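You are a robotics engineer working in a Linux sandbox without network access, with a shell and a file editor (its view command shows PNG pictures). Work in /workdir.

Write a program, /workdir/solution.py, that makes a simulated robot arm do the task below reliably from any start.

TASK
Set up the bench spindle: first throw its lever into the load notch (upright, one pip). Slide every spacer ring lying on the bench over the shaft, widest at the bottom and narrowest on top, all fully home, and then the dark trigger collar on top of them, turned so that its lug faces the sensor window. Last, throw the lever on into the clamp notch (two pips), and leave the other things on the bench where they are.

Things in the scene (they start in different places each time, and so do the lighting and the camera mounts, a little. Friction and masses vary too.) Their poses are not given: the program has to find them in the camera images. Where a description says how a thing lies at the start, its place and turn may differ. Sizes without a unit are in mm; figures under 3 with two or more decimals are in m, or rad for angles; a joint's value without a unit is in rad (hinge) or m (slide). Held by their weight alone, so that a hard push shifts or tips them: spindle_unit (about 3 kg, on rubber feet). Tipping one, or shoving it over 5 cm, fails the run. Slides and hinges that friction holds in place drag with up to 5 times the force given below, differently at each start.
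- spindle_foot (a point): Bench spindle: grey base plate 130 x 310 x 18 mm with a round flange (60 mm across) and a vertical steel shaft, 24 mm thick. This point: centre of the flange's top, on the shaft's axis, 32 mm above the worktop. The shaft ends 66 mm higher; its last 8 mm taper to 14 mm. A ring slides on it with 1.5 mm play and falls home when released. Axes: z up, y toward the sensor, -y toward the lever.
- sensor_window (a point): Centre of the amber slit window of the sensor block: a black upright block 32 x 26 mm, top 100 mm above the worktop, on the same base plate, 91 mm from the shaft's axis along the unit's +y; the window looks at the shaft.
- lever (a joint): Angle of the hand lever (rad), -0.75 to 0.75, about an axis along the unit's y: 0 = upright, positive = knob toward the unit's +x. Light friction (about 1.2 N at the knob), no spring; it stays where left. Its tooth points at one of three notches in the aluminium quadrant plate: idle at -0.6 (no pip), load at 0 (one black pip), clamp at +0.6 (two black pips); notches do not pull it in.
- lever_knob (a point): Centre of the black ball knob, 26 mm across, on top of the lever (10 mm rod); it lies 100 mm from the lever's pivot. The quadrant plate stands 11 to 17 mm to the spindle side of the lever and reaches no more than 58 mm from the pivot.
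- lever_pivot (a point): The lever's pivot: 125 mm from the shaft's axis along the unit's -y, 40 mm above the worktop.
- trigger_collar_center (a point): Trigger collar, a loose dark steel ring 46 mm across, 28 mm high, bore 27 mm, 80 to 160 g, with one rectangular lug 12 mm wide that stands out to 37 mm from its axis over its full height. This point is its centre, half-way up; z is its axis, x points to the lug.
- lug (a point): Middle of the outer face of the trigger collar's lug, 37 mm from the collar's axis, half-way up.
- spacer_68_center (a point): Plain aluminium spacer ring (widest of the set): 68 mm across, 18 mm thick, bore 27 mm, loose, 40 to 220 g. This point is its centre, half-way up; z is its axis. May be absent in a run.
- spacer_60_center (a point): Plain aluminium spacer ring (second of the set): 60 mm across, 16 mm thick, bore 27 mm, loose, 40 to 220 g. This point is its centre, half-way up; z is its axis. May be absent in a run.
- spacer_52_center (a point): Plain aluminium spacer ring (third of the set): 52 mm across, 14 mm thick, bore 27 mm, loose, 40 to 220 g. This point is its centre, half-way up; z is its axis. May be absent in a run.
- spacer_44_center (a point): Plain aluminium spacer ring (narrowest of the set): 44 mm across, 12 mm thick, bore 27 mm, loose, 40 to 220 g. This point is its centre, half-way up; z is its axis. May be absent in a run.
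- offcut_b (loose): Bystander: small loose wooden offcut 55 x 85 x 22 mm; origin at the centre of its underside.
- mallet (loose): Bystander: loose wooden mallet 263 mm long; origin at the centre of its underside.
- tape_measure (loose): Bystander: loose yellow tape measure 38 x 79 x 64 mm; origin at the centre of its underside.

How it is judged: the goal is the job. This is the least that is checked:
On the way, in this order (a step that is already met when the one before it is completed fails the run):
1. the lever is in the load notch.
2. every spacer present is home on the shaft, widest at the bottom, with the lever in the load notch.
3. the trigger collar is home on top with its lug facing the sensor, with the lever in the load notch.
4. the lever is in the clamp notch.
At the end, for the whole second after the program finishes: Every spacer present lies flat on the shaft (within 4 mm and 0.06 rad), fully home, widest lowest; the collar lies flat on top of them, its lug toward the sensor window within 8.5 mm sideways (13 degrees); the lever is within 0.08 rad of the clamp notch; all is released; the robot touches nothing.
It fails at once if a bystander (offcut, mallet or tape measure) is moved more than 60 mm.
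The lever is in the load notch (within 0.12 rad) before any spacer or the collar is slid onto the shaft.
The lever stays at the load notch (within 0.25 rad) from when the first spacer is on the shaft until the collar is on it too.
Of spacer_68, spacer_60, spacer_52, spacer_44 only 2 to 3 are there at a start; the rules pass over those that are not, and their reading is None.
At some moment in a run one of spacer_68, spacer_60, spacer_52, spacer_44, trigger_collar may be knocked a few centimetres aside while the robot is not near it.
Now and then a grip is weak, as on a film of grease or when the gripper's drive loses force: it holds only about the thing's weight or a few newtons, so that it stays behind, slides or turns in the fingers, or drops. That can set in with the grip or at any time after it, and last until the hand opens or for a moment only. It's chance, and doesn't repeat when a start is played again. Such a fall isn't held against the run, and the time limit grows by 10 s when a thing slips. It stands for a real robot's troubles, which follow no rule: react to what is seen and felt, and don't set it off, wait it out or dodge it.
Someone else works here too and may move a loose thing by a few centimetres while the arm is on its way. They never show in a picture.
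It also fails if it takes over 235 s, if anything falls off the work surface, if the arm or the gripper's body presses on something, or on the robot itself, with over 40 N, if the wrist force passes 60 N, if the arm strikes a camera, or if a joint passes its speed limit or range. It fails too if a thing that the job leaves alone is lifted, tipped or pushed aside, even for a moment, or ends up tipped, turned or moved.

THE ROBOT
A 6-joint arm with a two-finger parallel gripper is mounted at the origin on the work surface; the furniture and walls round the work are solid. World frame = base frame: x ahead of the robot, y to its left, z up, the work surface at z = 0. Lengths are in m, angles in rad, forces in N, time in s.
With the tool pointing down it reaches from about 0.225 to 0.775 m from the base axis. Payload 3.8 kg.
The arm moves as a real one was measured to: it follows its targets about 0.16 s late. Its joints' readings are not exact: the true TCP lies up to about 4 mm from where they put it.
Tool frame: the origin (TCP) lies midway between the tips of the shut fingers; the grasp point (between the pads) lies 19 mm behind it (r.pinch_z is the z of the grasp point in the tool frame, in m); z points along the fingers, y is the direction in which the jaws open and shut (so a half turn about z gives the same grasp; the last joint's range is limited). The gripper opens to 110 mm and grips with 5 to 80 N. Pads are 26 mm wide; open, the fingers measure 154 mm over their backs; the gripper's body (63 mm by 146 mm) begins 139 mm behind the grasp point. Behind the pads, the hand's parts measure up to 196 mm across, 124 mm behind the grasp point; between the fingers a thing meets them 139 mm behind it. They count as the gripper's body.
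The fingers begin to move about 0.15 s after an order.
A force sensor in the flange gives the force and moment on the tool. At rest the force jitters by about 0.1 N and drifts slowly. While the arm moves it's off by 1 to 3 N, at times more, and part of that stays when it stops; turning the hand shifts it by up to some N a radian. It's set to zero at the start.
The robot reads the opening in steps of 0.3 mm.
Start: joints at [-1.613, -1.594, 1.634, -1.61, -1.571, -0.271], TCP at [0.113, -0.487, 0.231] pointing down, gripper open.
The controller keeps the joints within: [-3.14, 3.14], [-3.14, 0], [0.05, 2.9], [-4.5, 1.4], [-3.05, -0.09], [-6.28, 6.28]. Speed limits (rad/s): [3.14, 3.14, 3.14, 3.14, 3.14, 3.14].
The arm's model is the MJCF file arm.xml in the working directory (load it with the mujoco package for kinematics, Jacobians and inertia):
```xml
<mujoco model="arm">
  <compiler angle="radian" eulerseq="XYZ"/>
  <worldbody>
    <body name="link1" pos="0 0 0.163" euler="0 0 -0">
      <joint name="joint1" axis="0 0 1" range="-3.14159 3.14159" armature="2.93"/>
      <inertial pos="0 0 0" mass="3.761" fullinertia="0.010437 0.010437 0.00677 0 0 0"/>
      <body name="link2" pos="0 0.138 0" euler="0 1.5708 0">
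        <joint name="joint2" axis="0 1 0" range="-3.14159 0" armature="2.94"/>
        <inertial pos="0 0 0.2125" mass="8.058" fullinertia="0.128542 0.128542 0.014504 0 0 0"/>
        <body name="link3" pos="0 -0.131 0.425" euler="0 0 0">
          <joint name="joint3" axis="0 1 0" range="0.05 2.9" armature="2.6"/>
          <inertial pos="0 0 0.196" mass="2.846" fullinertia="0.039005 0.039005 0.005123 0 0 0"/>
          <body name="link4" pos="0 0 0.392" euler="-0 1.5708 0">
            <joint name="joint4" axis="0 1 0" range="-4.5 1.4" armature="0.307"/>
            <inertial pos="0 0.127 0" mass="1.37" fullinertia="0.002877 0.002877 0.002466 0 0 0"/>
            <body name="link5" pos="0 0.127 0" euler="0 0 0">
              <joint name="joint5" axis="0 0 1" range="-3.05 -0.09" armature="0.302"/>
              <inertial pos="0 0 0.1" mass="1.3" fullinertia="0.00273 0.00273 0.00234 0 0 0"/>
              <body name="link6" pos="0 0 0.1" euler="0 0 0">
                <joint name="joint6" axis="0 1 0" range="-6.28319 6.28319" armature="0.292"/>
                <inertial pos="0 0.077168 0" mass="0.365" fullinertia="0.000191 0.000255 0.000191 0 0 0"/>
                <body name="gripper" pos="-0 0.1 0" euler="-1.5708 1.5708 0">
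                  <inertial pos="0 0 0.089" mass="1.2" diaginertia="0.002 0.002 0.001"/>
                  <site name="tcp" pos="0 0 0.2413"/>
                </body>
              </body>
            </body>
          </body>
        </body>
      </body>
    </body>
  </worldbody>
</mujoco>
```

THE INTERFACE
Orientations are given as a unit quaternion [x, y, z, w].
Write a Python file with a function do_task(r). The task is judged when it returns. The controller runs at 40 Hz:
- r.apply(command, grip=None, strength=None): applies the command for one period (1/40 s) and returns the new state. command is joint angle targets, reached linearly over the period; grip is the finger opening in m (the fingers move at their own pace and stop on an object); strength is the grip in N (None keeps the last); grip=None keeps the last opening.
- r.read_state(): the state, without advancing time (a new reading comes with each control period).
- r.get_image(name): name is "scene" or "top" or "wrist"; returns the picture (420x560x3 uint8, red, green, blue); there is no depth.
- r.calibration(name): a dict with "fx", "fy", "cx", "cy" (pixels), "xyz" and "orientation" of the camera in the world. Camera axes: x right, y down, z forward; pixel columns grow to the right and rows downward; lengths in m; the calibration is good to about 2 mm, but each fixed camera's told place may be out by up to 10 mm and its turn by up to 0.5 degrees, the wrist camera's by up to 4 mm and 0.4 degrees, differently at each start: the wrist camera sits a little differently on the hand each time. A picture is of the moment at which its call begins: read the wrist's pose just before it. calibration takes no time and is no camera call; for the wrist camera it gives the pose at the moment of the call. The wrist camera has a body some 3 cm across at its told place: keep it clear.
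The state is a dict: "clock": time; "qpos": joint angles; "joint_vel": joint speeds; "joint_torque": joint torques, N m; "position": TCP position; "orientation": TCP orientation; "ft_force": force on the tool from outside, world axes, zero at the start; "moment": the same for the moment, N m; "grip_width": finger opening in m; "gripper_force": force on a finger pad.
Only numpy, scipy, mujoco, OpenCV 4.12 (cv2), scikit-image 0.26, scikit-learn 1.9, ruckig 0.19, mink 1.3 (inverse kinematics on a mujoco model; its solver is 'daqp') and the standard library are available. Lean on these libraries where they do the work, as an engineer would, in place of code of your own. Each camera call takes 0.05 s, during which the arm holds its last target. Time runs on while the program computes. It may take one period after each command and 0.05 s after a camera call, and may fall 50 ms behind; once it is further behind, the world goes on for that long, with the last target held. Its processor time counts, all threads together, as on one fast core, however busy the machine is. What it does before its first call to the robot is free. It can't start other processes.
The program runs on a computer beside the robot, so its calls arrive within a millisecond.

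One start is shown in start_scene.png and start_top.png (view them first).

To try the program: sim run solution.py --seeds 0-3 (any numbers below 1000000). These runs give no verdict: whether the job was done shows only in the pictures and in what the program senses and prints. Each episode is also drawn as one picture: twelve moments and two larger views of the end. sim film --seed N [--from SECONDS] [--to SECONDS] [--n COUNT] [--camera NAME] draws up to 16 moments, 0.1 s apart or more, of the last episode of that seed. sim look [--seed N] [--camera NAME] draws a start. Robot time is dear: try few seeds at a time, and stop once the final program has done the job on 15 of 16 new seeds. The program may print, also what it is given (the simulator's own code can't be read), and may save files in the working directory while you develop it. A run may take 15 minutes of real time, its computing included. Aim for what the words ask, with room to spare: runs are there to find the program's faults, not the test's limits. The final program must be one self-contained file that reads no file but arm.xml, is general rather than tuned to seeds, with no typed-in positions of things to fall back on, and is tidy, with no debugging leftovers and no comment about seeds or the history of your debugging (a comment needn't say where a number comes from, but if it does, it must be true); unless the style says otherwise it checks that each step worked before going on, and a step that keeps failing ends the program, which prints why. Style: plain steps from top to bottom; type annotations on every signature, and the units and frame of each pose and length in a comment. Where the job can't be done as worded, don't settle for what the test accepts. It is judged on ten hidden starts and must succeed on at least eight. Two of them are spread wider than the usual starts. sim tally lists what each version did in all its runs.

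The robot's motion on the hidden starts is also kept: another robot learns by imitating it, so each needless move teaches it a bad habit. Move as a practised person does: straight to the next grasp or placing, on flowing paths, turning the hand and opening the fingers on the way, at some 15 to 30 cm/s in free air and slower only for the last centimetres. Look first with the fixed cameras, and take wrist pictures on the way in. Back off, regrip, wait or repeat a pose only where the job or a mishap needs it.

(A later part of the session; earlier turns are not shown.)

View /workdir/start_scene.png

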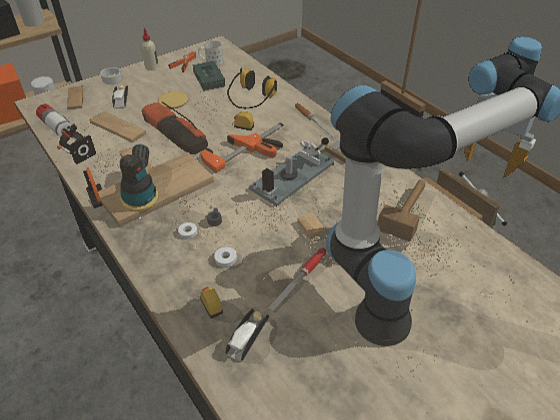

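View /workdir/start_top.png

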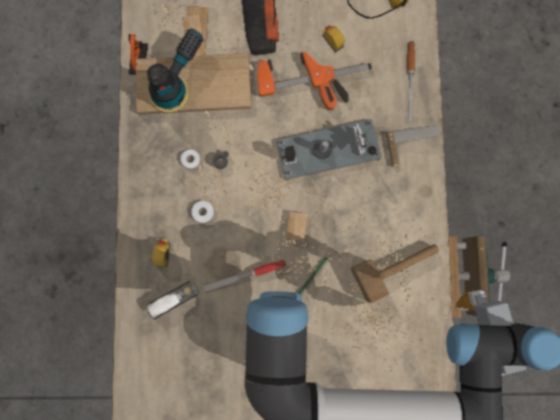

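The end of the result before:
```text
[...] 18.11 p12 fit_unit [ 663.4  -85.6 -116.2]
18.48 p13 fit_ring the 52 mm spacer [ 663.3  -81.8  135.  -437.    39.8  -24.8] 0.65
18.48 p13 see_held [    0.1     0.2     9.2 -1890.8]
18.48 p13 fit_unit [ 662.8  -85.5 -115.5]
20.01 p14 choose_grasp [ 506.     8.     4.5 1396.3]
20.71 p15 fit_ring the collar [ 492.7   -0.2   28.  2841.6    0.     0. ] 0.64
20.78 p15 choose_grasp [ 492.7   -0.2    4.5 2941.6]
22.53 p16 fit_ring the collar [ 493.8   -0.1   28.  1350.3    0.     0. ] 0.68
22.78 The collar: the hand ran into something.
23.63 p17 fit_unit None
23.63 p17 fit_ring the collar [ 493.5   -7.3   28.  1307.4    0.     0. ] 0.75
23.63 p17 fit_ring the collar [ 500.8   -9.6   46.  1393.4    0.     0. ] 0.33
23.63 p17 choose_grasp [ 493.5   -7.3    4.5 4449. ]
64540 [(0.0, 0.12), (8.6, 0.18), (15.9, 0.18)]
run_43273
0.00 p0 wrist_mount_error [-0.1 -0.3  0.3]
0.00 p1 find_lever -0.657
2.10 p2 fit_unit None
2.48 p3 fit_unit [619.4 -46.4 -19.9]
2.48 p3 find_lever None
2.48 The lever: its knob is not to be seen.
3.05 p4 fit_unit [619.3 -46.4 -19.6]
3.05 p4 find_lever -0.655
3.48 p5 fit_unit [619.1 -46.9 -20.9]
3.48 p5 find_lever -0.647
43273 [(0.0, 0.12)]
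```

```bash
cd /workdir; python3 dev/show.py 64540:15,16,17 43273:3,3z,4z; grep -E "44 mm|held|unit" data/run_78316.txt | tail -22; python3 - <<'E'
import pickle,numpy as np
L=pickle.load(open('data/run_78316.pkl','rb'))[0];F=np.array([l[2]['ft_force'] for l in L])
for i in range(20,len(L),2):
    if np.linalg.norm(F[i]-np.median(F[i-20:i],0))>5.5: print(round(L[i][2]['clock'],2),L[i][2]['position'].round(4),(F[i]-np.median(F[i-20:i],0)).round(1))
E
```

View /workdir/pics/t.png

```text
12.40 p11 fit_unit [ 491.8 -150.9 -274.3]
18.95 p15 fit_unit None
22.60 p18 see_held [    0.9     0.2    11.3 -1296.5]
22.60 p18 fit_unit [ 491.8 -153.5 -274.4]
22.98 p19 see_held [    1.1     0.2    11.4 -1296.5]
22.98 p19 fit_unit [ 491.7 -150.9 -274.8]
26.12 p21 fit_ring the 44 mm spacer [ 654.6  280.2   12.  1047.2    0.     0. ] 0.58
27.18 p22 fit_ring the 44 mm spacer [ 653.1  275.3   12.  1047.2    0.     0. ] 0.81
29.93 p23 fit_ring the 44 mm spacer [ 518.2  -81.5  135.4 1047.2   15.6  -24.9] 0.80
29.93 p23 see_held [   1.1    0.3    7.3 -248.8]
29.93 p23 fit_unit [ 490.9 -153.2 -276.2]
30.30 p24 fit_ring the 44 mm spacer [ 493.8 -145.9  133.  1046.6   33.7  -14.6] 0.72
30.30 p24 see_held [   1.2    0.2    7.3 -248.8]
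30.30 p24 fit_unit [ 491.2 -151.7 -274.7]
36.25 p29 see_held [ 0.7  0.2 23.3 21.5]
36.25 p29 fit_unit None
36.62 p30 see_held [ 0.9  0.2 23.3 17.9]
36.62 p30 fit_unit [ 491.8 -149.9 -271.8]
38.38 p33 fit_unit [ 490.8 -152.2 -274. ]
38.75 p34 fit_unit [ 491.1 -149.6 -273.8]
40.73 p35 fit_unit [ 491.6 -149.3 -274.4]
40.98 Done: the 68 mm spacer, the 60 mm spacer, the 44 mm spacer, the collar on, lever at 0.59 rad.
2.99 [ 0.413  -0.2554  0.112 ] [-5.5  2.2  1.3]
3.04 [ 0.417  -0.2566  0.113 ] [-14.1   4.1  11.1]
3.09 [ 0.4221 -0.2582  0.1145] [-10.9   2.9   9.1]
3.14 [ 0.4277 -0.2598  0.1161] [-7.4  2.1  8.9]
3.19 [ 0.4333 -0.2614  0.1176] [-7.   2.2  7.2]
3.24 [ 0.439  -0.263   0.1193] [-2.7  0.4  5.3]
13.15 [ 0.4919 -0.151   0.0811] [1.8 5.4 1.6]
13.9 [ 0.4917 -0.1514  0.04  ] [-1.7 -6.6  0.2]
13.95 [ 0.4917 -0.1517  0.0399] [-1.7 -6.3  0.2]
14.0 [ 0.4917 -0.1518  0.04  ] [-1.5 -6.2  0.2]
14.05 [ 0.4916 -0.1517  0.0406] [-1.6 -5.6 -0.7]
14.1 [ 0.4916 -0.1518  0.0422] [-0.9 -5.4 -0.8]
23.55 [ 0.4918 -0.1517  0.0935] [1.  4.8 3.1]
23.6 [ 0.4918 -0.1512  0.0899] [1.2 6.3 1.4]
23.65 [ 0.4918 -0.1511  0.0864] [1.  5.9 0.7]
23.7 [ 0.4918 -0.151   0.0829] [1.2 6.5 1.2]
23.75 [ 0.4919 -0.151   0.0794] [1.6 6.4 1.1]
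24.25 [ 0.4916 -0.1517  0.0579] [-2.6 -7.2 -0.6]
24.3 [ 0.4916 -0.1519  0.0579] [-2.3 -7.3 -0.7]
24.35 [ 0.4915 -0.1519  0.0581] [-2.1 -7.  -0.9]
24.4 [ 0.4915 -0.1518  0.0591] [-1.6 -6.9 -1.7]
30.9 [ 0.4915 -0.1524  0.0919] [0.9 6.2 7.8]
30.95 [ 0.4914 -0.1517  0.0895] [ 3.4  7.7 -0.3]
31.0 [ 0.4914 -0.1514  0.0901] [ 3.5  7.6 -2.1]
31.05 [ 0.4914 -0.1512  0.0917] [ 2.   5.4 -2.1]
39.7 [ 0.4743 -0.2748  0.1251] [-3.   1.3  4.9]
40.1 [ 0.5174 -0.2868  0.1168] [-1.6 -0.8 -6.7]
40.15 [ 0.5208 -0.2877  0.1158] [-1.9 -0.2 -9.7]
40.2 [ 0.523  -0.2883  0.115 ] [ -2.8   0.3 -10.3]
40.25 [ 0.5243 -0.2887  0.1145] [ -3.7   0.2 -10.4]
40.3 [ 0.525  -0.2889  0.1142] [-3.7 -0.1 -8. ]
40.35 [ 0.5251 -0.2889  0.1141] [-3.2 -0.  -5.2]
40.45 [ 0.5236 -0.2885  0.1146] [ 5.1 -0.4  5.6]
40.5 [ 0.5218 -0.288   0.1153] [ 6.2 -1.1  6. ]
40.55 [ 0.5192 -0.2872  0.116 ] [5.8 0.1 5.5]
40.6 [ 0.5169 -0.2866  0.1177] [ 5.5 -0.   5.4]
40.65 [ 0.5151 -0.286   0.1206] [ 5.2 -0.1  4.4]
```

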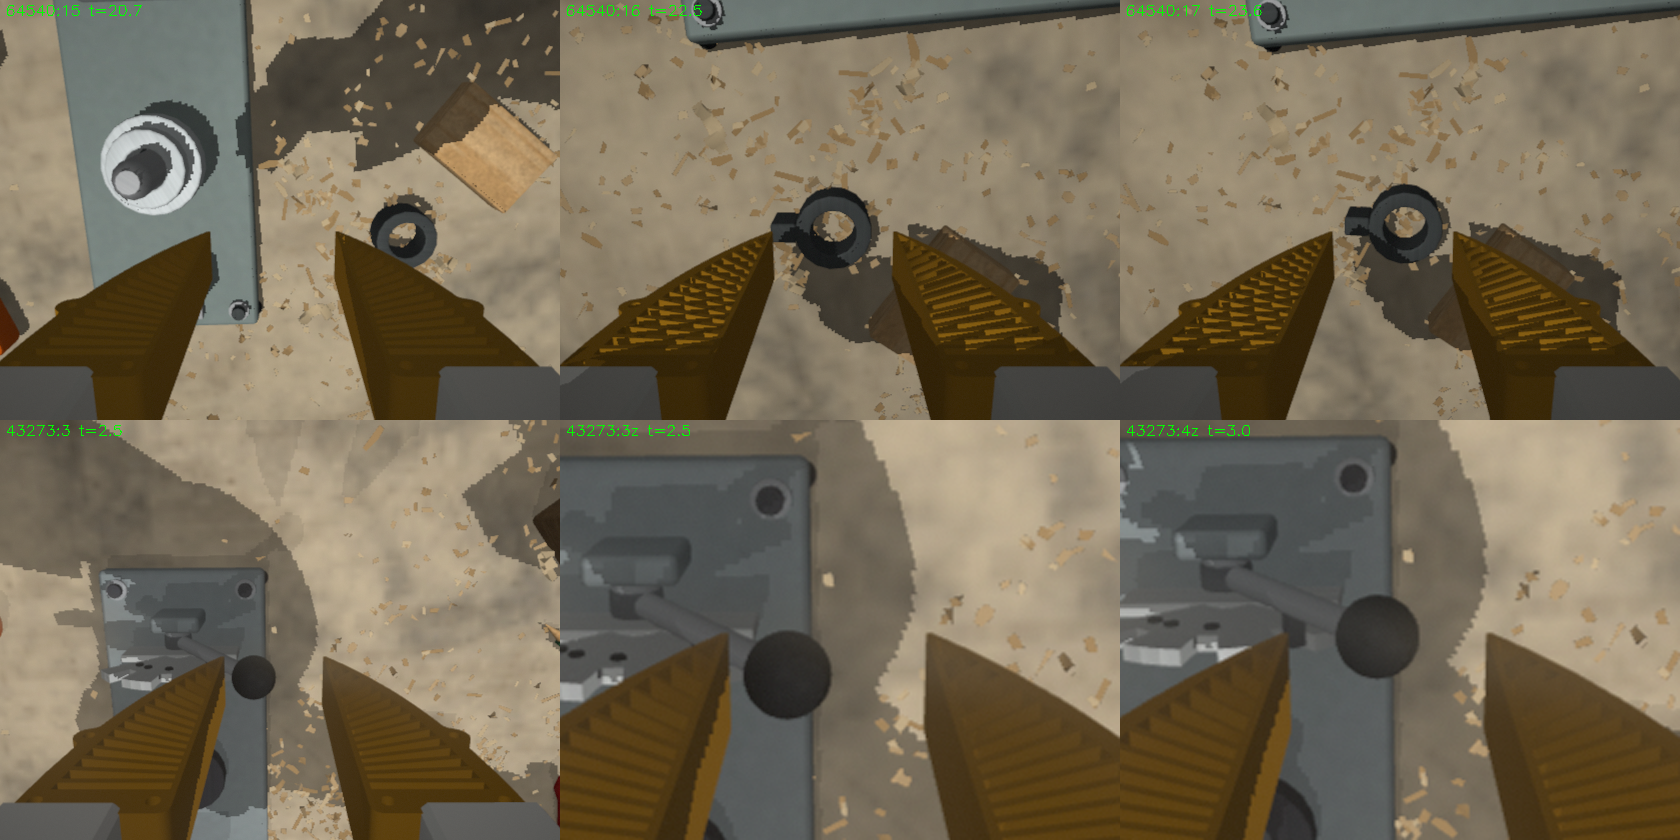

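```bash
cd /workdir; PYTHONPATH=dev python3 - <<'E'
from ed import *
rep('''        if fit.support > GOOD_SUPPORT:
            ring.pose = fit.pose
        return fit.support > GOOD_SUPPORT
''','''        if fit.support < GOOD_SUPPORT:
            return False
        unturned = np.array([*fit.pose[:3], ring.pose[3], *fit.pose[4:]])
        lug = view.sample(view.project(to_world(unturned, LUG_EDGES[None, :, :3])))
        ring.pose = unturned if np.isnan(lug).any() else fit.pose  # a hidden lug is as last seen
        return True
''')
rep('''    if np.any(np.abs(to_local(flat_pose(*grasp), middle)[:2]) > [PAD_HALF_WIDTH, JAW_GAP - 0.002]):
''','''    along, across, _ = np.abs(to_local(flat_pose(*grasp), middle))  # m, hand frame
    lug_in_the_way = ring.is_collar and abs(wrap(ring.pose[3] - grasp[3], np.pi)) > 0.7
    if along > PAD_HALF_WIDTH or across > JAW_GAP - 0.002 or lug_in_the_way:
''')
between("    if slant(ring.pose) > 0.15:  # across","    else:\n        yaws = bench",'''    if ring.is_collar:  # with the lug between the fingers
        yaws = ring.pose[3] + np.linspace(-0.5, 0.5, 11)
        awkward = 2.5 * np.abs(yaws - yaws.mean())
    elif slant(ring.pose) > 0.15:  # across the level diameter
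        yaws = np.arctan2(ring.pose[5], ring.pose[4]) + np.pi / 2 + np.linspace(-0.3, 0.3, 7)
        awkward = 1.2 * np.abs(yaws - yaws.mean())
''')
rep('''        sharp = view.smear < 0.0015
        if sharp or np.linalg.norm(pose[:2] - self.unit[:2]) > 3 * view.smear:
            self.unit = pose
''','''        sharp_enough = view.smear < max(0.0015, self.unit_smear)
        if sharp_enough or np.linalg.norm(pose[:2] - self.unit[:2]) > 2 * view.smear:
            self.unit, self.unit_smear = pose, view.smear
''')
rep("        self.rings = survey_rings(top)\n","        self.unit_smear = np.inf  # m, of the wrist picture that last gave it\n        self.rings = survey_rings(top)\n")
rep('''    arm.run(until_left=0.012)
    arm.aim_z(CARRY_Z - 0.016, THREADING_SPEED)
    arm.run(until_left=0.008)
''','''    arm.run(until_left=0.006)

    # The deciding picture is taken in the slow start of the descent, where it is sharp.
    arm.aim_z(CARRY_Z - 0.018, THREADING_SPEED)
    arm.run(until_left=0.006)
''')
between("        if force is None or arm.goal[2]",'    set_down(arm, bench, ring)\n    raise Mishap("it does not go','''        height = arm.goal[2] + underside  # m, world
        if force is None or height < bench.seat + 0.006:
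            return True
        past_taper, sideways = height < SHAFT_TOP - 0.014, np.linalg.norm(force[:2])
        if past_taper and force[2] > sideways:
            return False
        # The shaft pushes the ring toward its axis: give way.
        arm.aim(arm.goal + [*(0.0015 * force[:2] / max(sideways, 2.0)), 0, 0])
        arm.rise(arm.goal[2] + (0.0 if past_taper else 0.005))
''')
rep("    cv2.setNumThreads(1)\n","""    cv2.setNumThreads(1)
    for _ in range(2):
        np.ones(3_000_000)  # grows the heap for the picture work before the clock starts
""")
save()
E
time sim run solution.py --seeds 100,102,106
```

```bash
cd /workdir; sed -n '1,/^# ---.* the steps/p' solution.py; python3 -m pyflakes solution.py 2>&1 | head
```

```text
seed 100: ran (37.41 s, 0.06 s of it while the program computed)
  peaks (forces smoothed over 0.04 s; joint_speed as a share of its limit): {'wrist_N': 15.5, 'joint_speed': 0.6}; upsets: ['trigger_collar knocked at 6.8 s']
  printed:
    Done: the 68 mm spacer, the 60 mm spacer, the 44 mm spacer, the collar on, lever at 0.59 rad.
seed 102: ran (29.72 s)
  peaks (forces smoothed over 0.04 s; joint_speed as a share of its limit): {'wrist_N': 5.99, 'joint_speed': 0.5}; upsets: ['spacer_68 was moved 26 mm at 7.1 s', 'spacer_52 knocked at 10.9 s']
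  printed:
    Done: the 68 mm spacer, the 52 mm spacer, the collar on, lever at 0.62 rad.
seed 106: ran (35.23 s)
  peaks (forces smoothed over 0.04 s; joint_speed as a share of its limit): {'wrist_N': 10.68, 'joint_speed': 0.24}
  printed:
    Done: the 60 mm spacer, the 52 mm spacer, the 44 mm spacer, the collar on, lever at 0.60 rad.
seed 100 drawn, picture: /workdir/pics/film_58_100.png
seed 102 drawn, picture: /workdir/pics/film_58_102.png
seed 106 drawn, picture: /workdir/pics/film_58_106.png
3 run

real	3m51.501s
user	0m0.059s
sys	0m0.012s
```

```text
"""Set up the bench spindle: lever to load, spacers and collar onto the shaft, lever to clamp.

Units: m, rad, N and s; pixel measures are marked px. Frames:
  world  the robot's base: z up, the worktop at z = 0
  tool   origin at the TCP, z along the fingers, y along the jaws; the camera is on the -x side
  hand   origin at the TCP, x along tool x, z up
  unit   origin on the worktop under the shaft, z up, y toward the sensor
  ring   origin at the centre of its top face, z up its axis, x toward the collar's lug
A pose is [x, y, z, yaw, tilt about x, tilt about y] of a thing's frame in the world.
A hand pose is [x, y, z, yaw] in the world: the TCP, pointing down, with tool x at that yaw.
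"""
from dataclasses import dataclass
from typing import Any, Callable, NamedTuple

import cv2
import mink
import mujoco
import numpy as np
import ruckig
from scipy.optimize import linear_sum_assignment
from scipy.spatial.transform import Rotation

Array = np.ndarray

# The spindle unit (m, unit frame; lever angles in rad).
PLATE_SIZE = np.array([0.130, 0.310])
PLATE_CENTRE_Y = -0.020
PLATE_TOP = 0.018
FLANGE_RADIUS = 0.030
FLANGE_TOP = 0.032
SHAFT_TOP = 0.098
TIP_RADIUS = 0.007
SENSOR_SIZE = np.array([0.032, 0.026])
SENSOR_Y, SENSOR_TOP = 0.105, 0.100  # the block stands behind its window
LEVER_PIVOT = np.array([0.0, -0.125, 0.040])
LEVER_LENGTH = 0.100
KNOB_RADIUS = 0.013
LOAD_NOTCH, CLAMP_NOTCH = 0.0, 0.6

# The rings (m, ring frame); sizes are (diameter, thickness).
SPACER_SIZES = [(0.068, 0.018), (0.060, 0.016), (0.052, 0.014), (0.044, 0.012)]
COLLAR_SIZE = (0.046, 0.028)
BORE_RADIUS = 0.0135
LUG_REACH, LUG_HALF_WIDTH = 0.037, 0.006

# The hand (m, tool frame).
FULL_OPENING = 0.110
PAD_HALF_WIDTH = 0.013
FINGER_THICKNESS = 0.022
PAD_GIVE = 0.0015  # how far a pad yields under load
JAW_GAP = 0.008  # between each open jaw and the thing it is about to grip
FINGER_PROFILE = [(0.0, 0.0), (0.004, 0.0), (0.022, -0.045), (0.044, -0.100),
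                  (0.044, -0.160), (0.0, -0.160)]  # (y outward from the pad, z)

# The worktop within reach, as a grid (m, world).
MAP_CORNER = np.array([0.10, -0.56])
MAP_SIZE = np.array([0.74, 1.12])
MAP_CELL = 0.002

BLUE_GAIN = 4.0  # weighs a step in log blueness against one in log brightness
DARKER, BLUER = np.array([-1.0, 0.0]), np.array([0.0, 1.0])  # in a view's two layers
METAL_BLUE = 0.4  # metal is at least this much bluer than the wooden worktop
COLLAR_LIGHT = -0.25  # from the top, only the collar's log brightness over the worktop's is lower
BLUR_TIME = 0.015  # s by which a motion-blurred picture may seem to lag
GOOD_SUPPORT = 0.55  # a model with this share of its edges matched is really there

# Motion.
PERIOD = 1 / 40  # s
TRAVEL_SPEED, APPROACH_SPEED, THREADING_SPEED = 0.28, 0.16, 0.07  # m/s
REACH = (0.21, 0.81)  # m from the base axis, with room for the top camera's error
TURN_RADIUS = 0.16  # m of travel that take as long as a radian of turning the hand
CARRY_Z = 0.128  # m, world: TCP height at which a held ring clears the shaft and the sensor
LOW_HOVER_Z, SEARCH_Z = 0.075, 0.18  # m, world: TCP heights for a second try and for a wide view
TIP_CLEARANCE = 0.0045  # m from the underside of a gripped ring up to the fingertips
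GRIP_FORCE = 20.0  # N
TOUCH_FORCE, CRASH_FORCE = 7.0, 28.0  # N at the wrist
TRIES = 5


class StepFailed(Exception):
    """A step of the job cannot be done."""


class Mishap(Exception):
    """One try at a step went wrong."""


# ---------------------------------------------------------------- geometry

def flat_pose(x: float, y: float, z: float, yaw: float = 0.0) -> Array:
    """Pose of a level thing (m and rad, world)."""
    return np.array([x, y, z, yaw, 0.0, 0.0])


def rotation(pose: Array) -> Array:
    """Rotation matrix from a thing's frame to the world."""
    tilt = cv2.Rodrigues(np.array([pose[4], pose[5], 0.0]))[0]
    return tilt @ cv2.Rodrigues(np.array([0.0, 0.0, pose[3]]))[0]


def to_world(pose: Array, points: Array) -> Array:
    """Points (m) from the frame at `pose` to the world."""
    return points @ rotation(pose).T + pose[:3]


def to_local(pose: Array, points: Array) -> Array:
    """Points (m) from the world to the frame at `pose`."""
    return (points - pose[:3]) @ rotation(pose)


def slant(pose: Array) -> float:
    """How far (rad) a pose is from level."""
    return float(np.linalg.norm(pose[4:]))


def wrap(angle: float, period: float = 2 * np.pi) -> float:
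    """The angle (rad) brought to within half a period of zero."""
    return (angle + period / 2) % period - period / 2


def spokes(count: int) -> Array:
    """Level unit vectors spread evenly round z."""
    angles = np.linspace(0, 2 * np.pi, count, endpoint=False)
    return np.column_stack([np.cos(angles), np.sin(angles), np.zeros(count)])


def knob_centre(unit: Array, angle: float | Array) -> Array:
    """Centre of the lever's knob (m, world) at the lever angle or angles (rad)."""
    rod = np.stack([np.sin(angle), np.zeros_like(angle), np.cos(angle)], axis=-1)
    return to_world(unit, LEVER_PIVOT + LEVER_LENGTH * rod)


# An edge list has a row [point (m), direction] per sample, in the frame of its thing.
# Seen from the camera, the edges run anticlockwise round what they enclose.

def circle_edges(radius: float, z: float, count: int) -> Array:
    """Edge list of a level circle about the z axis (m)."""
    return np.hstack([radius * spokes(count) + [0, 0, z], np.cross([0, 0, 1], spokes(count))])


def line_edges(corners: Array, step: float) -> Array:
    """Edge list of a chain of corners, a sample per `step` (m)."""
    rows = []
    for start, end in zip(corners[:-1], corners[1:]):
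        length = np.linalg.norm(end - start)
        along = (end - start) / length
        rows += [[*(start + s * along), *along] for s in np.arange(step, length - step / 2, step)]
    return np.array(rows)


def facing(edges: Array, eye: Array) -> Array:
    """Which level edges have their upright wall turned to the eye (m, same frame)."""
    return np.cross(eye - edges[:, :3], edges[:, 3:])[:, 2] > 0


def silhouette(edges: Array, height: float, eye: Array) -> Array:
    """Outline of an upright prism with these top edges and this height, from the eye (m)."""
    outline = edges.copy()
    outline[facing(edges, eye), 2] -= height
    return outline


def rectangle(size: Array, y: float, z: float) -> Array:
    """Corners (m) of a level rectangle centred on (0, y, z), as a closed anticlockwise chain."""
    return np.array([[*(size / 2 * side + [0, y]), z]
                     for side in [(1, -1), (1, 1), (-1, 1), (-1, -1), (1, -1)]])


PLATE = rectangle(PLATE_SIZE - 0.0009, PLATE_CENTRE_Y, PLATE_TOP)  # it looks slightly smaller
PLATE_EDGES = line_edges(PLATE, 0.004)
PLATE_SIDES, PLATE_ENDS = PLATE_EDGES[PLATE_EDGES[:, 3] == 0], PLATE_EDGES[PLATE_EDGES[:, 3] != 0]
SENSOR_EDGES = line_edges(rectangle(SENSOR_SIZE, SENSOR_Y, SENSOR_TOP), 0.002)
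UNIT_UPRIGHTS = [FLANGE_RADIUS * spokes(12),  # footprints of the flange, the sensor and the lever
                 rectangle(SENSOR_SIZE + 0.012, SENSOR_Y, 0.0),
                 rectangle(np.array([0.120, 0.050]), LEVER_PIVOT[1], 0.0)]
LUG_EDGES = line_edges(np.array([[COLLAR_SIZE[0] / 2, -LUG_HALF_WIDTH, 0],
                                 [LUG_REACH, -LUG_HALF_WIDTH, 0], [LUG_REACH, LUG_HALF_WIDTH, 0],
                                 [COLLAR_SIZE[0] / 2, LUG_HALF_WIDTH, 0]]), 0.002)
LEVEL = np.zeros((1, 2))  # the tilts (rad) at which a ring is looked for
LEANING = np.vstack([tilt * spokes(10)[:, :2] for tilt in (0.25, 0.5, 0.75)])


@dataclass(eq=False)
class Ring:
    """A spacer or the collar."""
    diameter: float  # m
    thickness: float  # m
    pose: Array  # world, as last seen
    is_collar: bool = False

    def __str__(self) -> str:
        return "the collar" if self.is_collar else f"the {self.diameter * 1000:.0f} mm spacer"

    def visible_edges(self, eye: Array) -> Array:
        """Edge list of the rims that show from the eye (m, ring frame)."""
        outer = circle_edges(self.diameter / 2, 0.0, 64)
        if self.is_collar:
            under_lug = (outer[:, 0] > 0) & (np.abs(outer[:, 1]) < LUG_HALF_WIDTH)
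            outer = np.vstack([outer[~under_lug], LUG_EDGES])
        bore = circle_edges(BORE_RADIUS, 0.0, 40)
        down = np.array([0, 0, -self.thickness, 0, 0, 0])
        sight = bore[:, :2] + (eye[:2] - bore[:, :2]) * self.thickness / (eye[2] + self.thickness)
        through_bore = np.linalg.norm(sight, axis=1) < BORE_RADIUS
        return np.vstack([outer, bore, outer[facing(outer, eye)] + down, bore[through_bore] + down])


# ---------------------------------------------------------------- pictures

def contrast(steps: Array, inside: Array | None) -> Array:
    """Size of steps in a view's layers: toward how a thing looks `inside`, or else of any kind."""
    return np.linalg.norm(steps, axis=-1) if inside is None else steps @ inside


class View:
    """A picture and its camera.

    Its two layers are log brightness and log blueness, NaN where something is known to be in
    the way. Shadows hardly change the blueness, and it tells grey metal from wood.
    """

    def __init__(self, calibration: dict[str, Any], image: Array) -> None:
        self.eye = np.array(calibration["xyz"], float)  # m, world
        self.axes = Rotation.from_quat(calibration["orientation"]).as_matrix()  # camera to world
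        lens = np.array([[calibration["fx"], 0, calibration["cx"]],
                         [0, calibration["fy"], calibration["cy"]], [0, 0, 1]])  # px
        self.projection = lens @ self.axes.T
        self.smear = 0.0  # m by which the camera's motion may displace things
        red, green, blue = cv2.split(image.astype(np.float32) + 4)
        self.layers = cv2.merge([np.log(red + green + blue),
                                 BLUE_GAIN * np.log(2 * blue / (red + green))])

    def project(self, points: Array) -> Array:
        """Pixels [column, row] of points (m, world)."""
        rays = (points - self.eye) @ self.projection.T
        return rays[..., :2] / rays[..., 2:]

    def sample(self, pixels: Array) -> Array:
        """Both layers at a two-dimensional array of pixels."""
        return cv2.remap(self.layers, pixels.astype(np.float32), None, cv2.INTER_LINEAR,
                         borderValue=(np.nan, np.nan))

    def project_edges(self, pose: Array, edges: Array) -> tuple[Array, Array]:
        """Pixels and outward normals of the edges of a thing at this pose (world)."""
        pixels = self.project(to_world(pose, edges[..., :3]))
        along = self.project(to_world(pose, edges[..., :3] + 1e-4 * edges[..., 3:])) - pixels
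        return pixels, along[..., ::-1] * [-1, 1] / np.linalg.norm(along, axis=-1, keepdims=True)

    def edge_evidence(self, pose: Array, trials: Array, inside: Array | None = None) -> Array:
        """About how many edges show, of each in a stack of edge lists at this pose (world)."""
        pixels, normals = self.project_edges(pose, trials)
        across, along = (contrast(self.sample(pixels - way) - self.sample(pixels + way), inside)
                         for way in (normals, normals[..., ::-1] * [-1, 1]))
        return np.fmax((across - 2 * np.abs(along)) / (np.abs(across) + 0.12), 0).sum(axis=1)

    def plan(self, plane: Array, size: Array, cell: float) -> Array:
        """Both layers on a grid (m) centred on a pose (world): columns along its x, rows its y."""
        corner = to_world(plane, np.array([*-size / 2, 0]))
        grid = np.column_stack([cell * rotation(plane)[:, :2], corner - self.eye])
        return cv2.warpPerspective(self.layers, self.projection @ grid,
                                   np.rint(size / cell).astype(int), borderValue=(np.nan, np.nan),
                                   flags=cv2.INTER_LINEAR | cv2.WARP_INVERSE_MAP)

    def hide(self, points: Array) -> None:
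        """Blank out the convex body with these corners (m, world)."""
        hull = cv2.convexHull(np.rint(self.project(points)).astype(np.int32))
        cv2.fillConvexPoly(self.layers, hull, (np.nan, np.nan))
        cv2.polylines(self.layers, [hull], True, (np.nan, np.nan), 5)


class Fit(NamedTuple):
    """A model laid onto a picture."""
    pose: Array  # world
    support: float  # share of its edges in view that lie on an edge of the picture
    matched: Array  # edge list of those that do


def fit_edges(view: View, edges_from: Callable[[Array], Array], guess: Array, spread: Array,
              reaches: tuple[int, ...], inside: Array | None = None) -> Fit:
    """Pull a model's edges onto the picture's, by reweighted least squares.

    `guess` is the expected pose and `spread` its uncertainty (m and rad, world). Each of the
    `reaches` is a round that looks so many px to either side of the model's edges.
    """
    pose = guess.copy()
    for reach in reaches:
        edges = edges_from(to_local(pose, view.eye))
        points = edges[:, :3]
        pixels, normals = view.project_edges(pose, edges)

        offsets = np.arange(-reach - 1, reach + 1.1, 0.25)  # px, outward
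        profile = view.sample(pixels[:, None] + offsets[:, None] * normals[:, None])
        steps, offsets = profile[:, :-8] - profile[:, 8:], offsets[4:-4]
        strength = contrast(steps, inside)
        in_view = np.isfinite(strength[:, np.abs(offsets) <= 1]).all(axis=1)
        strength = np.nan_to_num(strength) * (1 - 0.3 * (offsets / reach) ** 2)
        found = strength.max(axis=1) > (0.08 if inside is None else 0.3)
        misses = offsets[strength.argmax(axis=1)]

        slopes = np.column_stack([
            np.sum((view.project(to_world(pose + nudge, points)) - pixels) * normals, axis=1)
            for nudge in np.diag(spread * 1e-3)]) / 1e-3  # px per spread
        change = np.zeros(6)
        for scale in np.geomspace(reach, 0.7, 5):
            weighted = slopes.T * found / (1 + ((misses - slopes @ change) / scale) ** 2) ** 2
            change = np.linalg.solve(weighted @ slopes + np.eye(6),
                                     weighted @ misses - (pose - guess) / spread)
        pose = pose + change * spread
    matched = found & in_view & (np.abs(misses - slopes @ change) < 1.0)
    return Fit(pose, matched.sum() / max(in_view.sum(), 0.4 * len(edges)), edges[matched])


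def fit_unit(view: View, guess: Array, stack_rim: Array) -> Array | None:
    """The unit's pose (world) within 5 cm of the guess, if it shows.

    The long sides of the plate give its line. As the hand may hide the plate's ends, the
    sensor, the shaft's tip and the top of the stack (an edge list) help to place it along that.
    """
    spread = np.array([0.02, 0.02, 0.003, 0.1, 1e-5, 1e-5])
    for reaches in ((6, 3), (80, 30, 8, 3)):
        sides = fit_edges(view, lambda eye: silhouette(PLATE_SIDES, PLATE_TOP, eye), guess, spread,
                          reaches, BLUER)
        if sides.support > 0.65:
            break
    else:
        return None
    marks = [(silhouette(PLATE_ENDS, PLATE_TOP, to_local(sides.pose, view.eye)), BLUER),
< truncated lines 327-550 >
...[-x, -y, 0]]), 0.0015),
                      line_edges(np.array([[-x, y, 0], [x, y, 0], [x, y, 0.05]]), 0.0015)])
    told = flat_pose(*state["position"], np.arctan2(tool[1, 0], tool[0, 0]))
    spread = np.array([0.004, 0.004, 0.004, 1e-5, 1e-5, 1e-5])
    fit = fit_edges(view, lambda eye: pads, told, spread, (16, 5, 3), -BLUER)
    if fit.support < GOOD_SUPPORT:
        raise StepFailed("the wrist camera does not show the fingertips")
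    return tool.T @ (told - fit.pose)[:3]


# ---------------------------------------------------------------- the arm

class Stroke:
    """A straight, jerk-limited change of the hand pose (m and rad, world), from rest to rest."""

    def __init__(self, change: Array, speed: float) -> None:
        self.change = change
        self.length = max(np.linalg.norm(change[:3]), abs(change[3]) * TURN_RADIUS, 1e-6)  # m
        limits = ruckig.InputParameter(1)
        limits.target_position = [self.length]
        limits.max_velocity, limits.max_acceleration, limits.max_jerk = [speed], [0.9], [6.0]
        self.profile = ruckig.Trajectory(1)
        ruckig.Ruckig(1).calculate(limits, self.profile)
        self.age = 0.0  # s

    def remainder(self, lead: float) -> Array:
        """The part of the change that is still to come, `lead` s from now."""
        done = self.profile.at_time(max(self.age + lead, 0.0))[0][0]
        return self.change * (1 - done / self.length)


class Arm:
    """The robot. Its hand follows a sum of strokes; strokes that overlap round off the corners."""

    def __init__(self, robot: Any) -> None:
        self.robot = robot
        self.joints = mink.Configuration(mujoco.MjModel.from_xml_path("arm.xml"))
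        self.tcp_task = mink.FrameTask("tcp", "site", position_cost=1.0, orientation_cost=1.0)
        self.state = robot.read_state()
        self.joints.update(self.state["qpos"])
        self.goal = self.pose[:4]  # hand pose at the end of all strokes
        self.strokes: list[Stroke] = []
        self.lean = 0.0  # rad about tool x, away from pointing down
        self.opening: float | None = None  # m, as ordered
        self.held_width: float | None = None  # m, while a ring is gripped
        self.pressing = False  # whether the wrist force is over CRASH_FORCE
        view = View(robot.calibration("wrist"), robot.get_image("wrist"))
        self.mount_error = wrist_mount_error(view, self.state)  # m, tool frame

    @property
    def pose(self) -> Array:
        """Measured pose (world) of the hand frame: at the TCP, x along tool x, z up."""
        tool = Rotation.from_quat(self.state["orientation"]).as_matrix()
        return flat_pose(*self.state["position"], np.arctan2(tool[1, 0], tool[0, 0]))

    def command(self, lead: float = 0.0) -> Array:
        """The hand pose to order `lead` s from now."""
        return self.goal - sum(stroke.remainder(lead) for stroke in self.strokes)

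    def tick(self, lead: float = 0.0) -> None:
        """Run one control period, feeling for a collision and for the loss of a held ring."""
        for stroke in self.strokes:
            stroke.age += PERIOD
        self.strokes = [stroke for stroke in self.strokes if stroke.age < stroke.profile.duration]
        hand = self.command(lead)
        down = mink.SO3.from_rpy_radians(np.pi + self.lean, 0.0, hand[3])
        self.tcp_task.set_target(mink.SE3.from_rotation_and_translation(down, hand[:3]))
        for _ in range(2):
            step = mink.solve_ik(self.joints, [self.tcp_task], 1.0, "daqp", damping=1e-6)
            self.joints.integrate_inplace(step, 1.0)
        self.state = self.robot.apply(self.joints.q.copy(), self.opening, GRIP_FORCE)
        was_pressing = self.pressing
        self.pressing = np.linalg.norm(self.state["ft_force"]) > CRASH_FORCE
        if self.pressing and not was_pressing:
            self.halt()
            raise Mishap("the hand ran into something")
        if self.held_width is not None and self.state["grip_width"] < self.held_width - 0.004:
            self.brake()
            raise Mishap("it slipped out of the fingers")

    def aim(self, goal: Array, speed: float = TRAVEL_SPEED) -> None:
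        """Start a stroke to a hand pose, on top of those under way (speed in m/s)."""
        if not REACH[0] < np.linalg.norm(goal[:2]) < REACH[1]:
            raise StepFailed(f"the place ({goal[0]:.2f}, {goal[1]:.2f}) m is out of reach")
        self.strokes.append(Stroke(goal - self.goal, speed))
        self.goal = goal.copy()

    def aim_z(self, z: float, speed: float = TRAVEL_SPEED) -> None:
        """Start a stroke straight up or down to a TCP height (m, world)."""
        self.aim(np.array([*self.goal[:2], z, self.goal[3]]), speed)

    def left(self) -> float:
        """The way (m) that the ordered hand pose has still to go, turning included."""
        rest = self.goal - self.command()
        return max(np.linalg.norm(rest[:3]), abs(rest[3]) * TURN_RADIUS)

    def run(self, until_left: float = 0.0) -> None:
        """Follow the strokes until only this much (m) of them is left."""
        while self.left() > until_left:
            self.tick()

    def run_until_touch(self) -> Array | None:
        """Follow the strokes, but stop at a touch and return its force (N, world)."""
        free = self.state["ft_force"]
        while self.strokes:
            self.tick()
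            force = self.state["ft_force"] - free
            if np.linalg.norm(force) > TOUCH_FORCE:
                self.halt()
                return force
            free = free + 0.04 * force  # follows the sensor's drift
        return None

    def rise(self, z: float) -> None:
        """Go straight up to a TCP height (m, world) of at least z."""
        self.aim_z(max(z, self.goal[2]))
        self.run()

    def lean_to(self, angle: float) -> None:
        """Lean the hand about tool x to this angle (rad), while any strokes go on."""
        turn = Stroke(np.array([0, 0, 0, angle - self.lean]), APPROACH_SPEED)
        while turn.age < turn.profile.duration:
            turn.age += PERIOD
            self.lean = angle - turn.remainder(0.0)[3]
            self.tick()

    def wait(self, duration: float) -> None:
        """Let this long (s) pass."""
        for _ in range(round(duration / PERIOD)):
            self.tick()

    def brake(self) -> None:
        """Drop the strokes; the lagging arm comes to rest at the pose last ordered."""
        self.goal, self.strokes = self.command(), []

    def halt(self) -> None:
        """Stop where the hand is now."""
        self.brake()
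        self.goal[:3] = self.state["position"]

    def nearest_yaw(self, yaw: float, period: float = 2 * np.pi) -> float:
        """Of the hand yaws equal to this one but for whole periods (rad), the nearest in range."""
        turn = wrap(yaw - self.goal[3], period)
        last_joint = self.joints.q[5] - (self.goal[3] + turn - self.command()[3])
        return self.goal[3] + turn + period * np.sign(last_joint) * (abs(last_joint) > 5.5)

    def grip(self, width: float) -> bool:
        """Close the fingers, and say whether they hold a thing of this width (m)."""
        self.opening = max(width - 0.016, 0.0)
        widths = []
        while len(widths) < 10 or (np.ptp(widths[-3:]) > 0.0004 and len(widths) < 60):
            self.tick()
            widths.append(self.state["grip_width"])
        if -0.005 < widths[-1] + 2 * PAD_GIVE - width < 0.007:
            self.held_width = min(widths[-1], width - 2 * PAD_GIVE)
        return self.held_width is not None

    def release(self, width: float) -> None:
        """Open from round a thing of this width (m)."""
        self.held_width, self.opening = None, width + 2 * JAW_GAP
        self.tick()

    def look(self) -> View:
        """A wrist picture, taken on the move, with the fingers blanked out."""
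        before = self.pose
        self.tick(PERIOD)  # run ahead before the camera call holds the target
        state = self.state
        view = View(self.robot.calibration("wrist"), self.robot.get_image("wrist"))
        for stroke in self.strokes:
            stroke.age += 1.5 * PERIOD
        tool = Rotation.from_quat(state["orientation"]).as_matrix()
        view.eye += tool @ self.mount_error
        moved = self.pose - before
        view.smear = (np.linalg.norm(moved[:2]) + 0.1 * abs(wrap(moved[3]))) * BLUR_TIME / PERIOD
        for side in (-1, 1):
            finger = [[x, side * (state["grip_width"] / 2 + y), z]
                      for y, z in FINGER_PROFILE for x in (-PAD_HALF_WIDTH, PAD_HALF_WIDTH)]
            view.hide(state["position"] + np.array(finger) @ tool.T)
        return view

    def look_from(self, camera: str) -> View:
        """A picture from a fixed camera."""
        return View(self.robot.calibration(camera), self.robot.get_image(camera))


# ---------------------------------------------------------------- what is known of the bench

class Bench:
    """Where things are: first as the top camera shows them, then as the wrist camera does."""

    def __init__(self, top: View) -> None:
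        self.unit = survey_unit(top)  # pose, world
        self.unit_smear = np.inf  # m, of the wrist picture that last gave it
        self.rings = survey_rings(top)
        self.stack: list[Ring] = []  # those that are on the shaft, from the bottom up
        self.lever = find_lever(top, self.unit)  # rad
        if self.lever is None:
            raise StepFailed("the lever's knob is not to be seen")
        self.clutter = np.ones(np.rint(MAP_SIZE / MAP_CELL).astype(int)[::-1], np.uint8)
        self.update_clutter(top)

    @property
    def sensor_yaw(self) -> float:
        """Direction (rad, world) from the shaft to the sensor."""
        return self.unit[3] + np.pi / 2

    @property
    def seat(self) -> float:
        """Height (m, world) of the face that the next ring comes to lie on."""
        return FLANGE_TOP + sum(ring.thickness for ring in self.stack)

    def home(self, ring: Ring) -> Array:
        """The pose (world) of a ring when it is fully home on the shaft."""
        top = FLANGE_TOP + sum(each.thickness for each in self.rings[:self.rings.index(ring) + 1])
        return flat_pose(*self.unit[:2], top, self.sensor_yaw)

    def update_unit(self, view: View) -> bool:
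        """Take the unit's pose from a picture, and say whether it shows there."""
        radius = self.stack[-1].diameter / 2 if self.stack else FLANGE_RADIUS
        pose = fit_unit(view, self.unit, circle_edges(radius, self.seat, 60))
        if pose is None:
            return False
        sharp_enough = view.smear < max(0.0015, self.unit_smear)
        if sharp_enough or np.linalg.norm(pose[:2] - self.unit[:2]) > 2 * view.smear:
            self.unit, self.unit_smear = pose, view.smear
        return True

    def update_lever(self, view: View) -> bool:
        """Take the lever's angle from a picture, and say whether it shows there."""
        angle = find_lever(view, self.unit) if self.update_unit(view) else None
        if angle is not None:
            self.lever = angle
        return angle is not None

    def update_ring(self, view: View, ring: Ring) -> bool:
        """Take a lying ring's pose from a picture, and say whether it shows there."""
        fit = find_ring(view, ring, ring.pose, 0.07)
        if fit.support < GOOD_SUPPORT:
            return False
        unturned = np.array([*fit.pose[:3], ring.pose[3], *fit.pose[4:]])
        lug = view.sample(view.project(to_world(unturned, LUG_EDGES[None, :, :3])))
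        ring.pose = unturned if np.isnan(lug).any() else fit.pose  # a hidden lug is as last seen
        return True

    def follow_rings(self, top: View) -> None:
        """Take up from the top camera the new place of any ring that has been knocked aside."""
        for sighting in spot_rings(top):
            dark = sighting.light < COLLAR_LIGHT
            size = COLLAR_SIZE if dark else SPACER_SIZES[sighting.likeness.argmax()]
            for ring in self.rings:
                if ring not in self.stack and (ring.diameter, ring.thickness) == size:
                    ring.pose = flat_pose(*sighting.place, ring.thickness, sighting.yaw)

    def hide_others(self, view: View, ring: Ring) -> View:
        """Blank out of a picture what could be taken for this ring: stack, sensor, other rings."""
        sensor = to_world(self.unit, np.array([0, SENSOR_Y, 0]))
        posts = [(self.unit, FLANGE_RADIUS, self.seat), (self.unit, BORE_RADIUS, SHAFT_TOP),
                 (sensor, 0.022, SENSOR_TOP)]  # (place in the world, radius, height), all in m
        posts += [(other.pose, BORE_RADIUS, other.thickness) for other in self.rings
                  if other is not ring and other not in self.stack]
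        for pose, radius, height in posts:
            if np.linalg.norm(pose[:2] - view.eye[:2]) < 0.5:
                view.hide(np.vstack([radius * spokes(16) + [*pose[:2], z] for z in (0.0, height)]))
        return view

    def update_clutter(self, view: View) -> None:
        """Mark on the map what is not bare worktop, as far as the picture shows it."""
        blue, _ = blueness_map(view)
        np.copyto(self.clutter, np.abs(blue) > METAL_BLUE, where=np.isfinite(blue))

    def clutter_without(self, ring: Ring) -> Array:
        """The map of things on the worktop, less this ring and the wood chips."""
        clutter = cv2.morphologyEx(self.clutter, cv2.MORPH_OPEN, np.ones((3, 3), np.uint8))
        centre = np.rint((ring.pose[:2] - MAP_CORNER) / MAP_CELL).astype(int)
        _, labels, stats, centroids = cv2.connectedComponentsWithStats(clutter)
        clutter &= ((np.linalg.norm(centroids - centre, axis=1) * MAP_CELL > 0.03)
                    & (stats[:, cv2.CC_STAT_AREA] * MAP_CELL ** 2 > 0.018 ** 2))[labels]
        extent = (LUG_REACH if ring.is_collar else ring.diameter / 2) + 0.008  # m
        return cv2.circle(clutter, centre, round(extent / MAP_CELL), 0, -1)

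    def clearance(self, ring: Ring, points: Array) -> Array:
        """Distance (m) from points (x, y in m, world) to the nearest thing but this ring."""
        clutter = self.clutter_without(ring)
        if ring.pose[2] - ring.thickness > PLATE_TOP - 0.003:  # it lies on the base plate
            plate = (to_world(self.unit, PLATE_EDGES[:, :3])[:, :2] - MAP_CORNER) / MAP_CELL
            cv2.fillConvexPoly(clutter, np.rint(plate).astype(np.int32), 0)
            for corners in UNIT_UPRIGHTS:
                upright = (to_world(self.unit, corners)[:, :2] - MAP_CORNER) / MAP_CELL
                cv2.fillConvexPoly(clutter, np.rint(upright).astype(np.int32), 1)
        distance = cv2.distanceTransform(1 - clutter, cv2.DIST_L2, 3) * MAP_CELL
        cells = ((points - MAP_CORNER) / MAP_CELL).astype(np.float32)
        return cv2.remap(distance, cells, None, cv2.INTER_LINEAR)


# ---------------------------------------------------------------- the steps
```

```bash
cd /workdir; PYTHONPATH=dev python3 - <<'E'
from ed import *
rep("    matched: Array  # edge list of those that do\n","")
rep(", edges[matched])",")")
rep('''    def look_from(self, camera: str) -> View:
        """A picture from a fixed camera."""
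        return View(self.robot.calibration(camera), self.robot.get_image(camera))''','''    def look_from_top(self) -> View:
        """A picture from the fixed top camera."""
        return View(self.robot.calibration("top"), self.robot.get_image("top"))''')
import ed;ed.s=ed.s.replace('look_from("top")','look_from_top()')
save()
import ast,re
t=ast.parse(ed.s)
for n in ast.walk(t):
    if isinstance(n,ast.FunctionDef):
        if n.returns is None or any(a.annotation is None and a.arg!='self' for a in n.args.args): print('unannotated',n.name)
        if len(re.findall(r'\b'+n.name+r'\b',ed.s))<2 and '__' not in n.name: print('unused',n.name)
print([c for c in set(re.findall(r'\b[A-Z][A-Z_]{3,}\b',ed.s)) if len(re.findall(r'\b'+c+r'\b',ed.s))<2 and 'cv2.'+c not in ed.s])
E
grep -n "\.matched" solution.py; sim run solution.py --seeds 200-207; sim run solution.py --seeds 208-215
```

```text
unused do_task
[]
seed 200: ran (38.93 s, 0.07 s of it while the program computed)
  peaks (forces smoothed over 0.04 s; joint_speed as a share of its limit): {'wrist_N': 15.2, 'joint_speed': 0.25}
  printed:
    The lever: it is not seen in its notch (last seen at -0.20 rad).
    Done: the 68 mm spacer, the 52 mm spacer, the 44 mm spacer, the collar on, lever at 0.58 rad.
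seed 201: ran (35.73 s, 0.05 s of it while the program computed)
  peaks (forces smoothed over 0.04 s; joint_speed as a share of its limit): {'wrist_N': 7.07, 'joint_speed': 0.42}; upsets: ['spacer_44 knocked at 9.0 s']
  printed:
    Done: the 60 mm spacer, the 52 mm spacer, the 44 mm spacer, the collar on, lever at 0.61 rad.
seed 202: ran (29.72 s)
  peaks (forces smoothed over 0.04 s; joint_speed as a share of its limit): {'wrist_N': 13.52, 'joint_speed': 0.49}
  printed:
    Done: the 68 mm spacer, the 60 mm spacer, the collar on, lever at 0.60 rad.
seed 203: ran (40.75 s, 0.05 s of it while the program computed)
  peaks (forces smoothed over 0.04 s; joint_speed as a share of its limit): {'wrist_N': 9.93, 'joint_speed': 0.34}; upsets: ['spacer_68 was moved 23 mm at 5.7 s', 'trigger_collar knocked at 12.3 s']
  printed:
    The 68 mm spacer: it slipped out of the fingers.
    The 60 mm spacer: it slipped out of the fingers.
    Done: the 68 mm spacer, the 60 mm spacer, the 44 mm spacer, the collar on, lever at 0.60 rad.
seed 204: ran (29.05 s)
  peaks (forces smoothed over 0.04 s; joint_speed as a share of its limit): {'wrist_N': 9.56, 'joint_speed': 0.68}; upsets: ['spacer_52 knocked at 19.9 s']
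  printed:
    Done: the 52 mm spacer, the 44 mm spacer, the collar on, lever at 0.60 rad.
seed 205: ran (30.2 s)
  peaks (forces smoothed over 0.04 s; joint_speed as a share of its limit): {'wrist_N': 23.58, 'joint_speed': 0.47}; upsets: ['spacer_68 was moved 21 mm at 8.0 s', 'spacer_68 knocked at 14.7 s']
  printed:
    The lever: the hand ran into something.
    Done: the 68 mm spacer, the 52 mm spacer, the collar on, lever at 0.57 rad.
seed 206: ran (29.8 s)
  peaks (forces smoothed over 0.04 s; joint_speed as a share of its limit): {'wrist_N': 6.61, 'joint_speed': 0.24}; upsets: ['spindle_unit was moved 22 mm at 2.9 s']
  printed:
    The lever: it is not seen in its notch (last seen at 0.06 rad).
    Done: the 60 mm spacer, the 44 mm spacer, the collar on, lever at 0.62 rad.
seed 207: ran (31.22 s, 0.07 s of it while the program computed)
  peaks (forces smoothed over 0.04 s; joint_speed as a share of its limit): {'wrist_N': 12.65, 'joint_speed': 0.24}; upsets: ['spacer_68 was moved 16 mm at 5.6 s']
  printed:
    Done: the 68 mm spacer, the 44 mm spacer, the collar on, lever at 0.60 rad.
seed 200 drawn, picture: /workdir/pics/film_66_200.png
seed 201 drawn, picture: /workdir/pics/film_66_201.png
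seed 202 drawn, picture: /workdir/pics/film_66_202.png
seed 203 drawn, picture: /workdir/pics/film_66_203.png
seed 204 drawn, picture: /workdir/pics/film_66_204.png
seed 205 drawn, picture: /workdir/pics/film_66_205.png
seed 206 drawn, picture: /workdir/pics/film_66_206.png
seed 207 drawn, picture: /workdir/pics/film_66_207.png
8 run
seed 208: ran (33.39 s, 0.09 s of it while the program computed)
  peaks (forces smoothed over 0.04 s; joint_speed as a share of its limit): {'wrist_N': 12.31, 'joint_speed': 0.57}; upsets: ['spacer_68 knocked at 26.2 s']
  printed:
    Done: the 68 mm spacer, the 60 mm spacer, the 52 mm spacer, the collar on, lever at 0.56 rad.
seed 209: ran (35.75 s)
  peaks (forces smoothed over 0.04 s; joint_speed as a share of its limit): {'wrist_N': 8.45, 'joint_speed': 0.63}
  printed:
    Done: the 68 mm spacer, the 60 mm spacer, the 44 mm spacer, the collar on, lever at 0.60 rad.
seed 210: ran (40.25 s, 0.12 s of it while the program computed)
  peaks (forces smoothed over 0.04 s; joint_speed as a share of its limit): {'wrist_N': 14.04, 'joint_speed': 0.49}; upsets: ['spacer_68 was moved 23 mm at 8.1 s']
  printed:
    The lever: it is not seen in its notch (last seen at -0.20 rad).
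    Done: the 68 mm spacer, the 60 mm spacer, the 44 mm spacer, the collar on, lever at 0.60 rad.
seed 211: ran (41.66 s, 0.08 s of it while the program computed)
  peaks (forces smoothed over 0.04 s; joint_speed as a share of its limit): {'wrist_N': 4.59, 'joint_speed': 0.42}; upsets: ['spacer_68 was moved 22 mm at 5.4 s', 'trigger_collar knocked at 23.5 s']
  printed:
    The 60 mm spacer: it slipped out of the fingers.
    The 60 mm spacer: it slipped out of the fingers.
    Done: the 68 mm spacer, the 60 mm spacer, the 52 mm spacer, the collar on, lever at 0.60 rad.
seed 212: ran (29.22 s)
  peaks (forces smoothed over 0.04 s; joint_speed as a share of its limit): {'wrist_N': 11.63, 'joint_speed': 0.23}
  printed:
    Done: the 68 mm spacer, the 60 mm spacer, the collar on, lever at 0.61 rad.
seed 213: ran (31.97 s)
  peaks (forces smoothed over 0.04 s; joint_speed as a share of its limit): {'wrist_N': 12.77, 'joint_speed': 0.47}
  printed:
    The 44 mm spacer: it slipped out of the fingers.
    Done: the 68 mm spacer, the 44 mm spacer, the collar on, lever at 0.59 rad.
seed 214: ran (37.75 s, 0.07 s of it while the program computed)
  peaks (forces smoothed over 0.04 s; joint_speed as a share of its limit): {'wrist_N': 12.81, 'joint_speed': 0.67}; upsets: ['spacer_68 was moved 24 mm at 6.0 s', 'trigger_collar knocked at 18.3 s']
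  printed:
    Done: the 68 mm spacer, the 60 mm spacer, the 44 mm spacer, the collar on, lever at 0.57 rad.
seed 215: ran (32.8 s)
  peaks (forces smoothed over 0.04 s; joint_speed as a share of its limit): {'wrist_N': 14.5, 'joint_speed': 0.49}; upsets: ['spacer_68 was moved 25 mm at 7.8 s']
  printed:
    The lever: it is not seen in its notch (last seen at -0.23 rad).
    Done: the 68 mm spacer, the 44 mm spacer, the collar on, lever at 0.56 rad.
seed 208 drawn, picture: /workdir/pics/film_74_208.png
seed 209 drawn, picture: /workdir/pics/film_74_209.png
seed 210 drawn, picture: /workdir/pics/film_74_210.png
seed 211 drawn, picture: /workdir/pics/film_74_211.png
seed 212 drawn, picture: /workdir/pics/film_74_212.png
seed 213 drawn, picture: /workdir/pics/film_74_213.png
seed 214 drawn, picture: /workdir/pics/film_74_214.png
seed 215 drawn, picture: /workdir/pics/film_74_215.png
8 run
```

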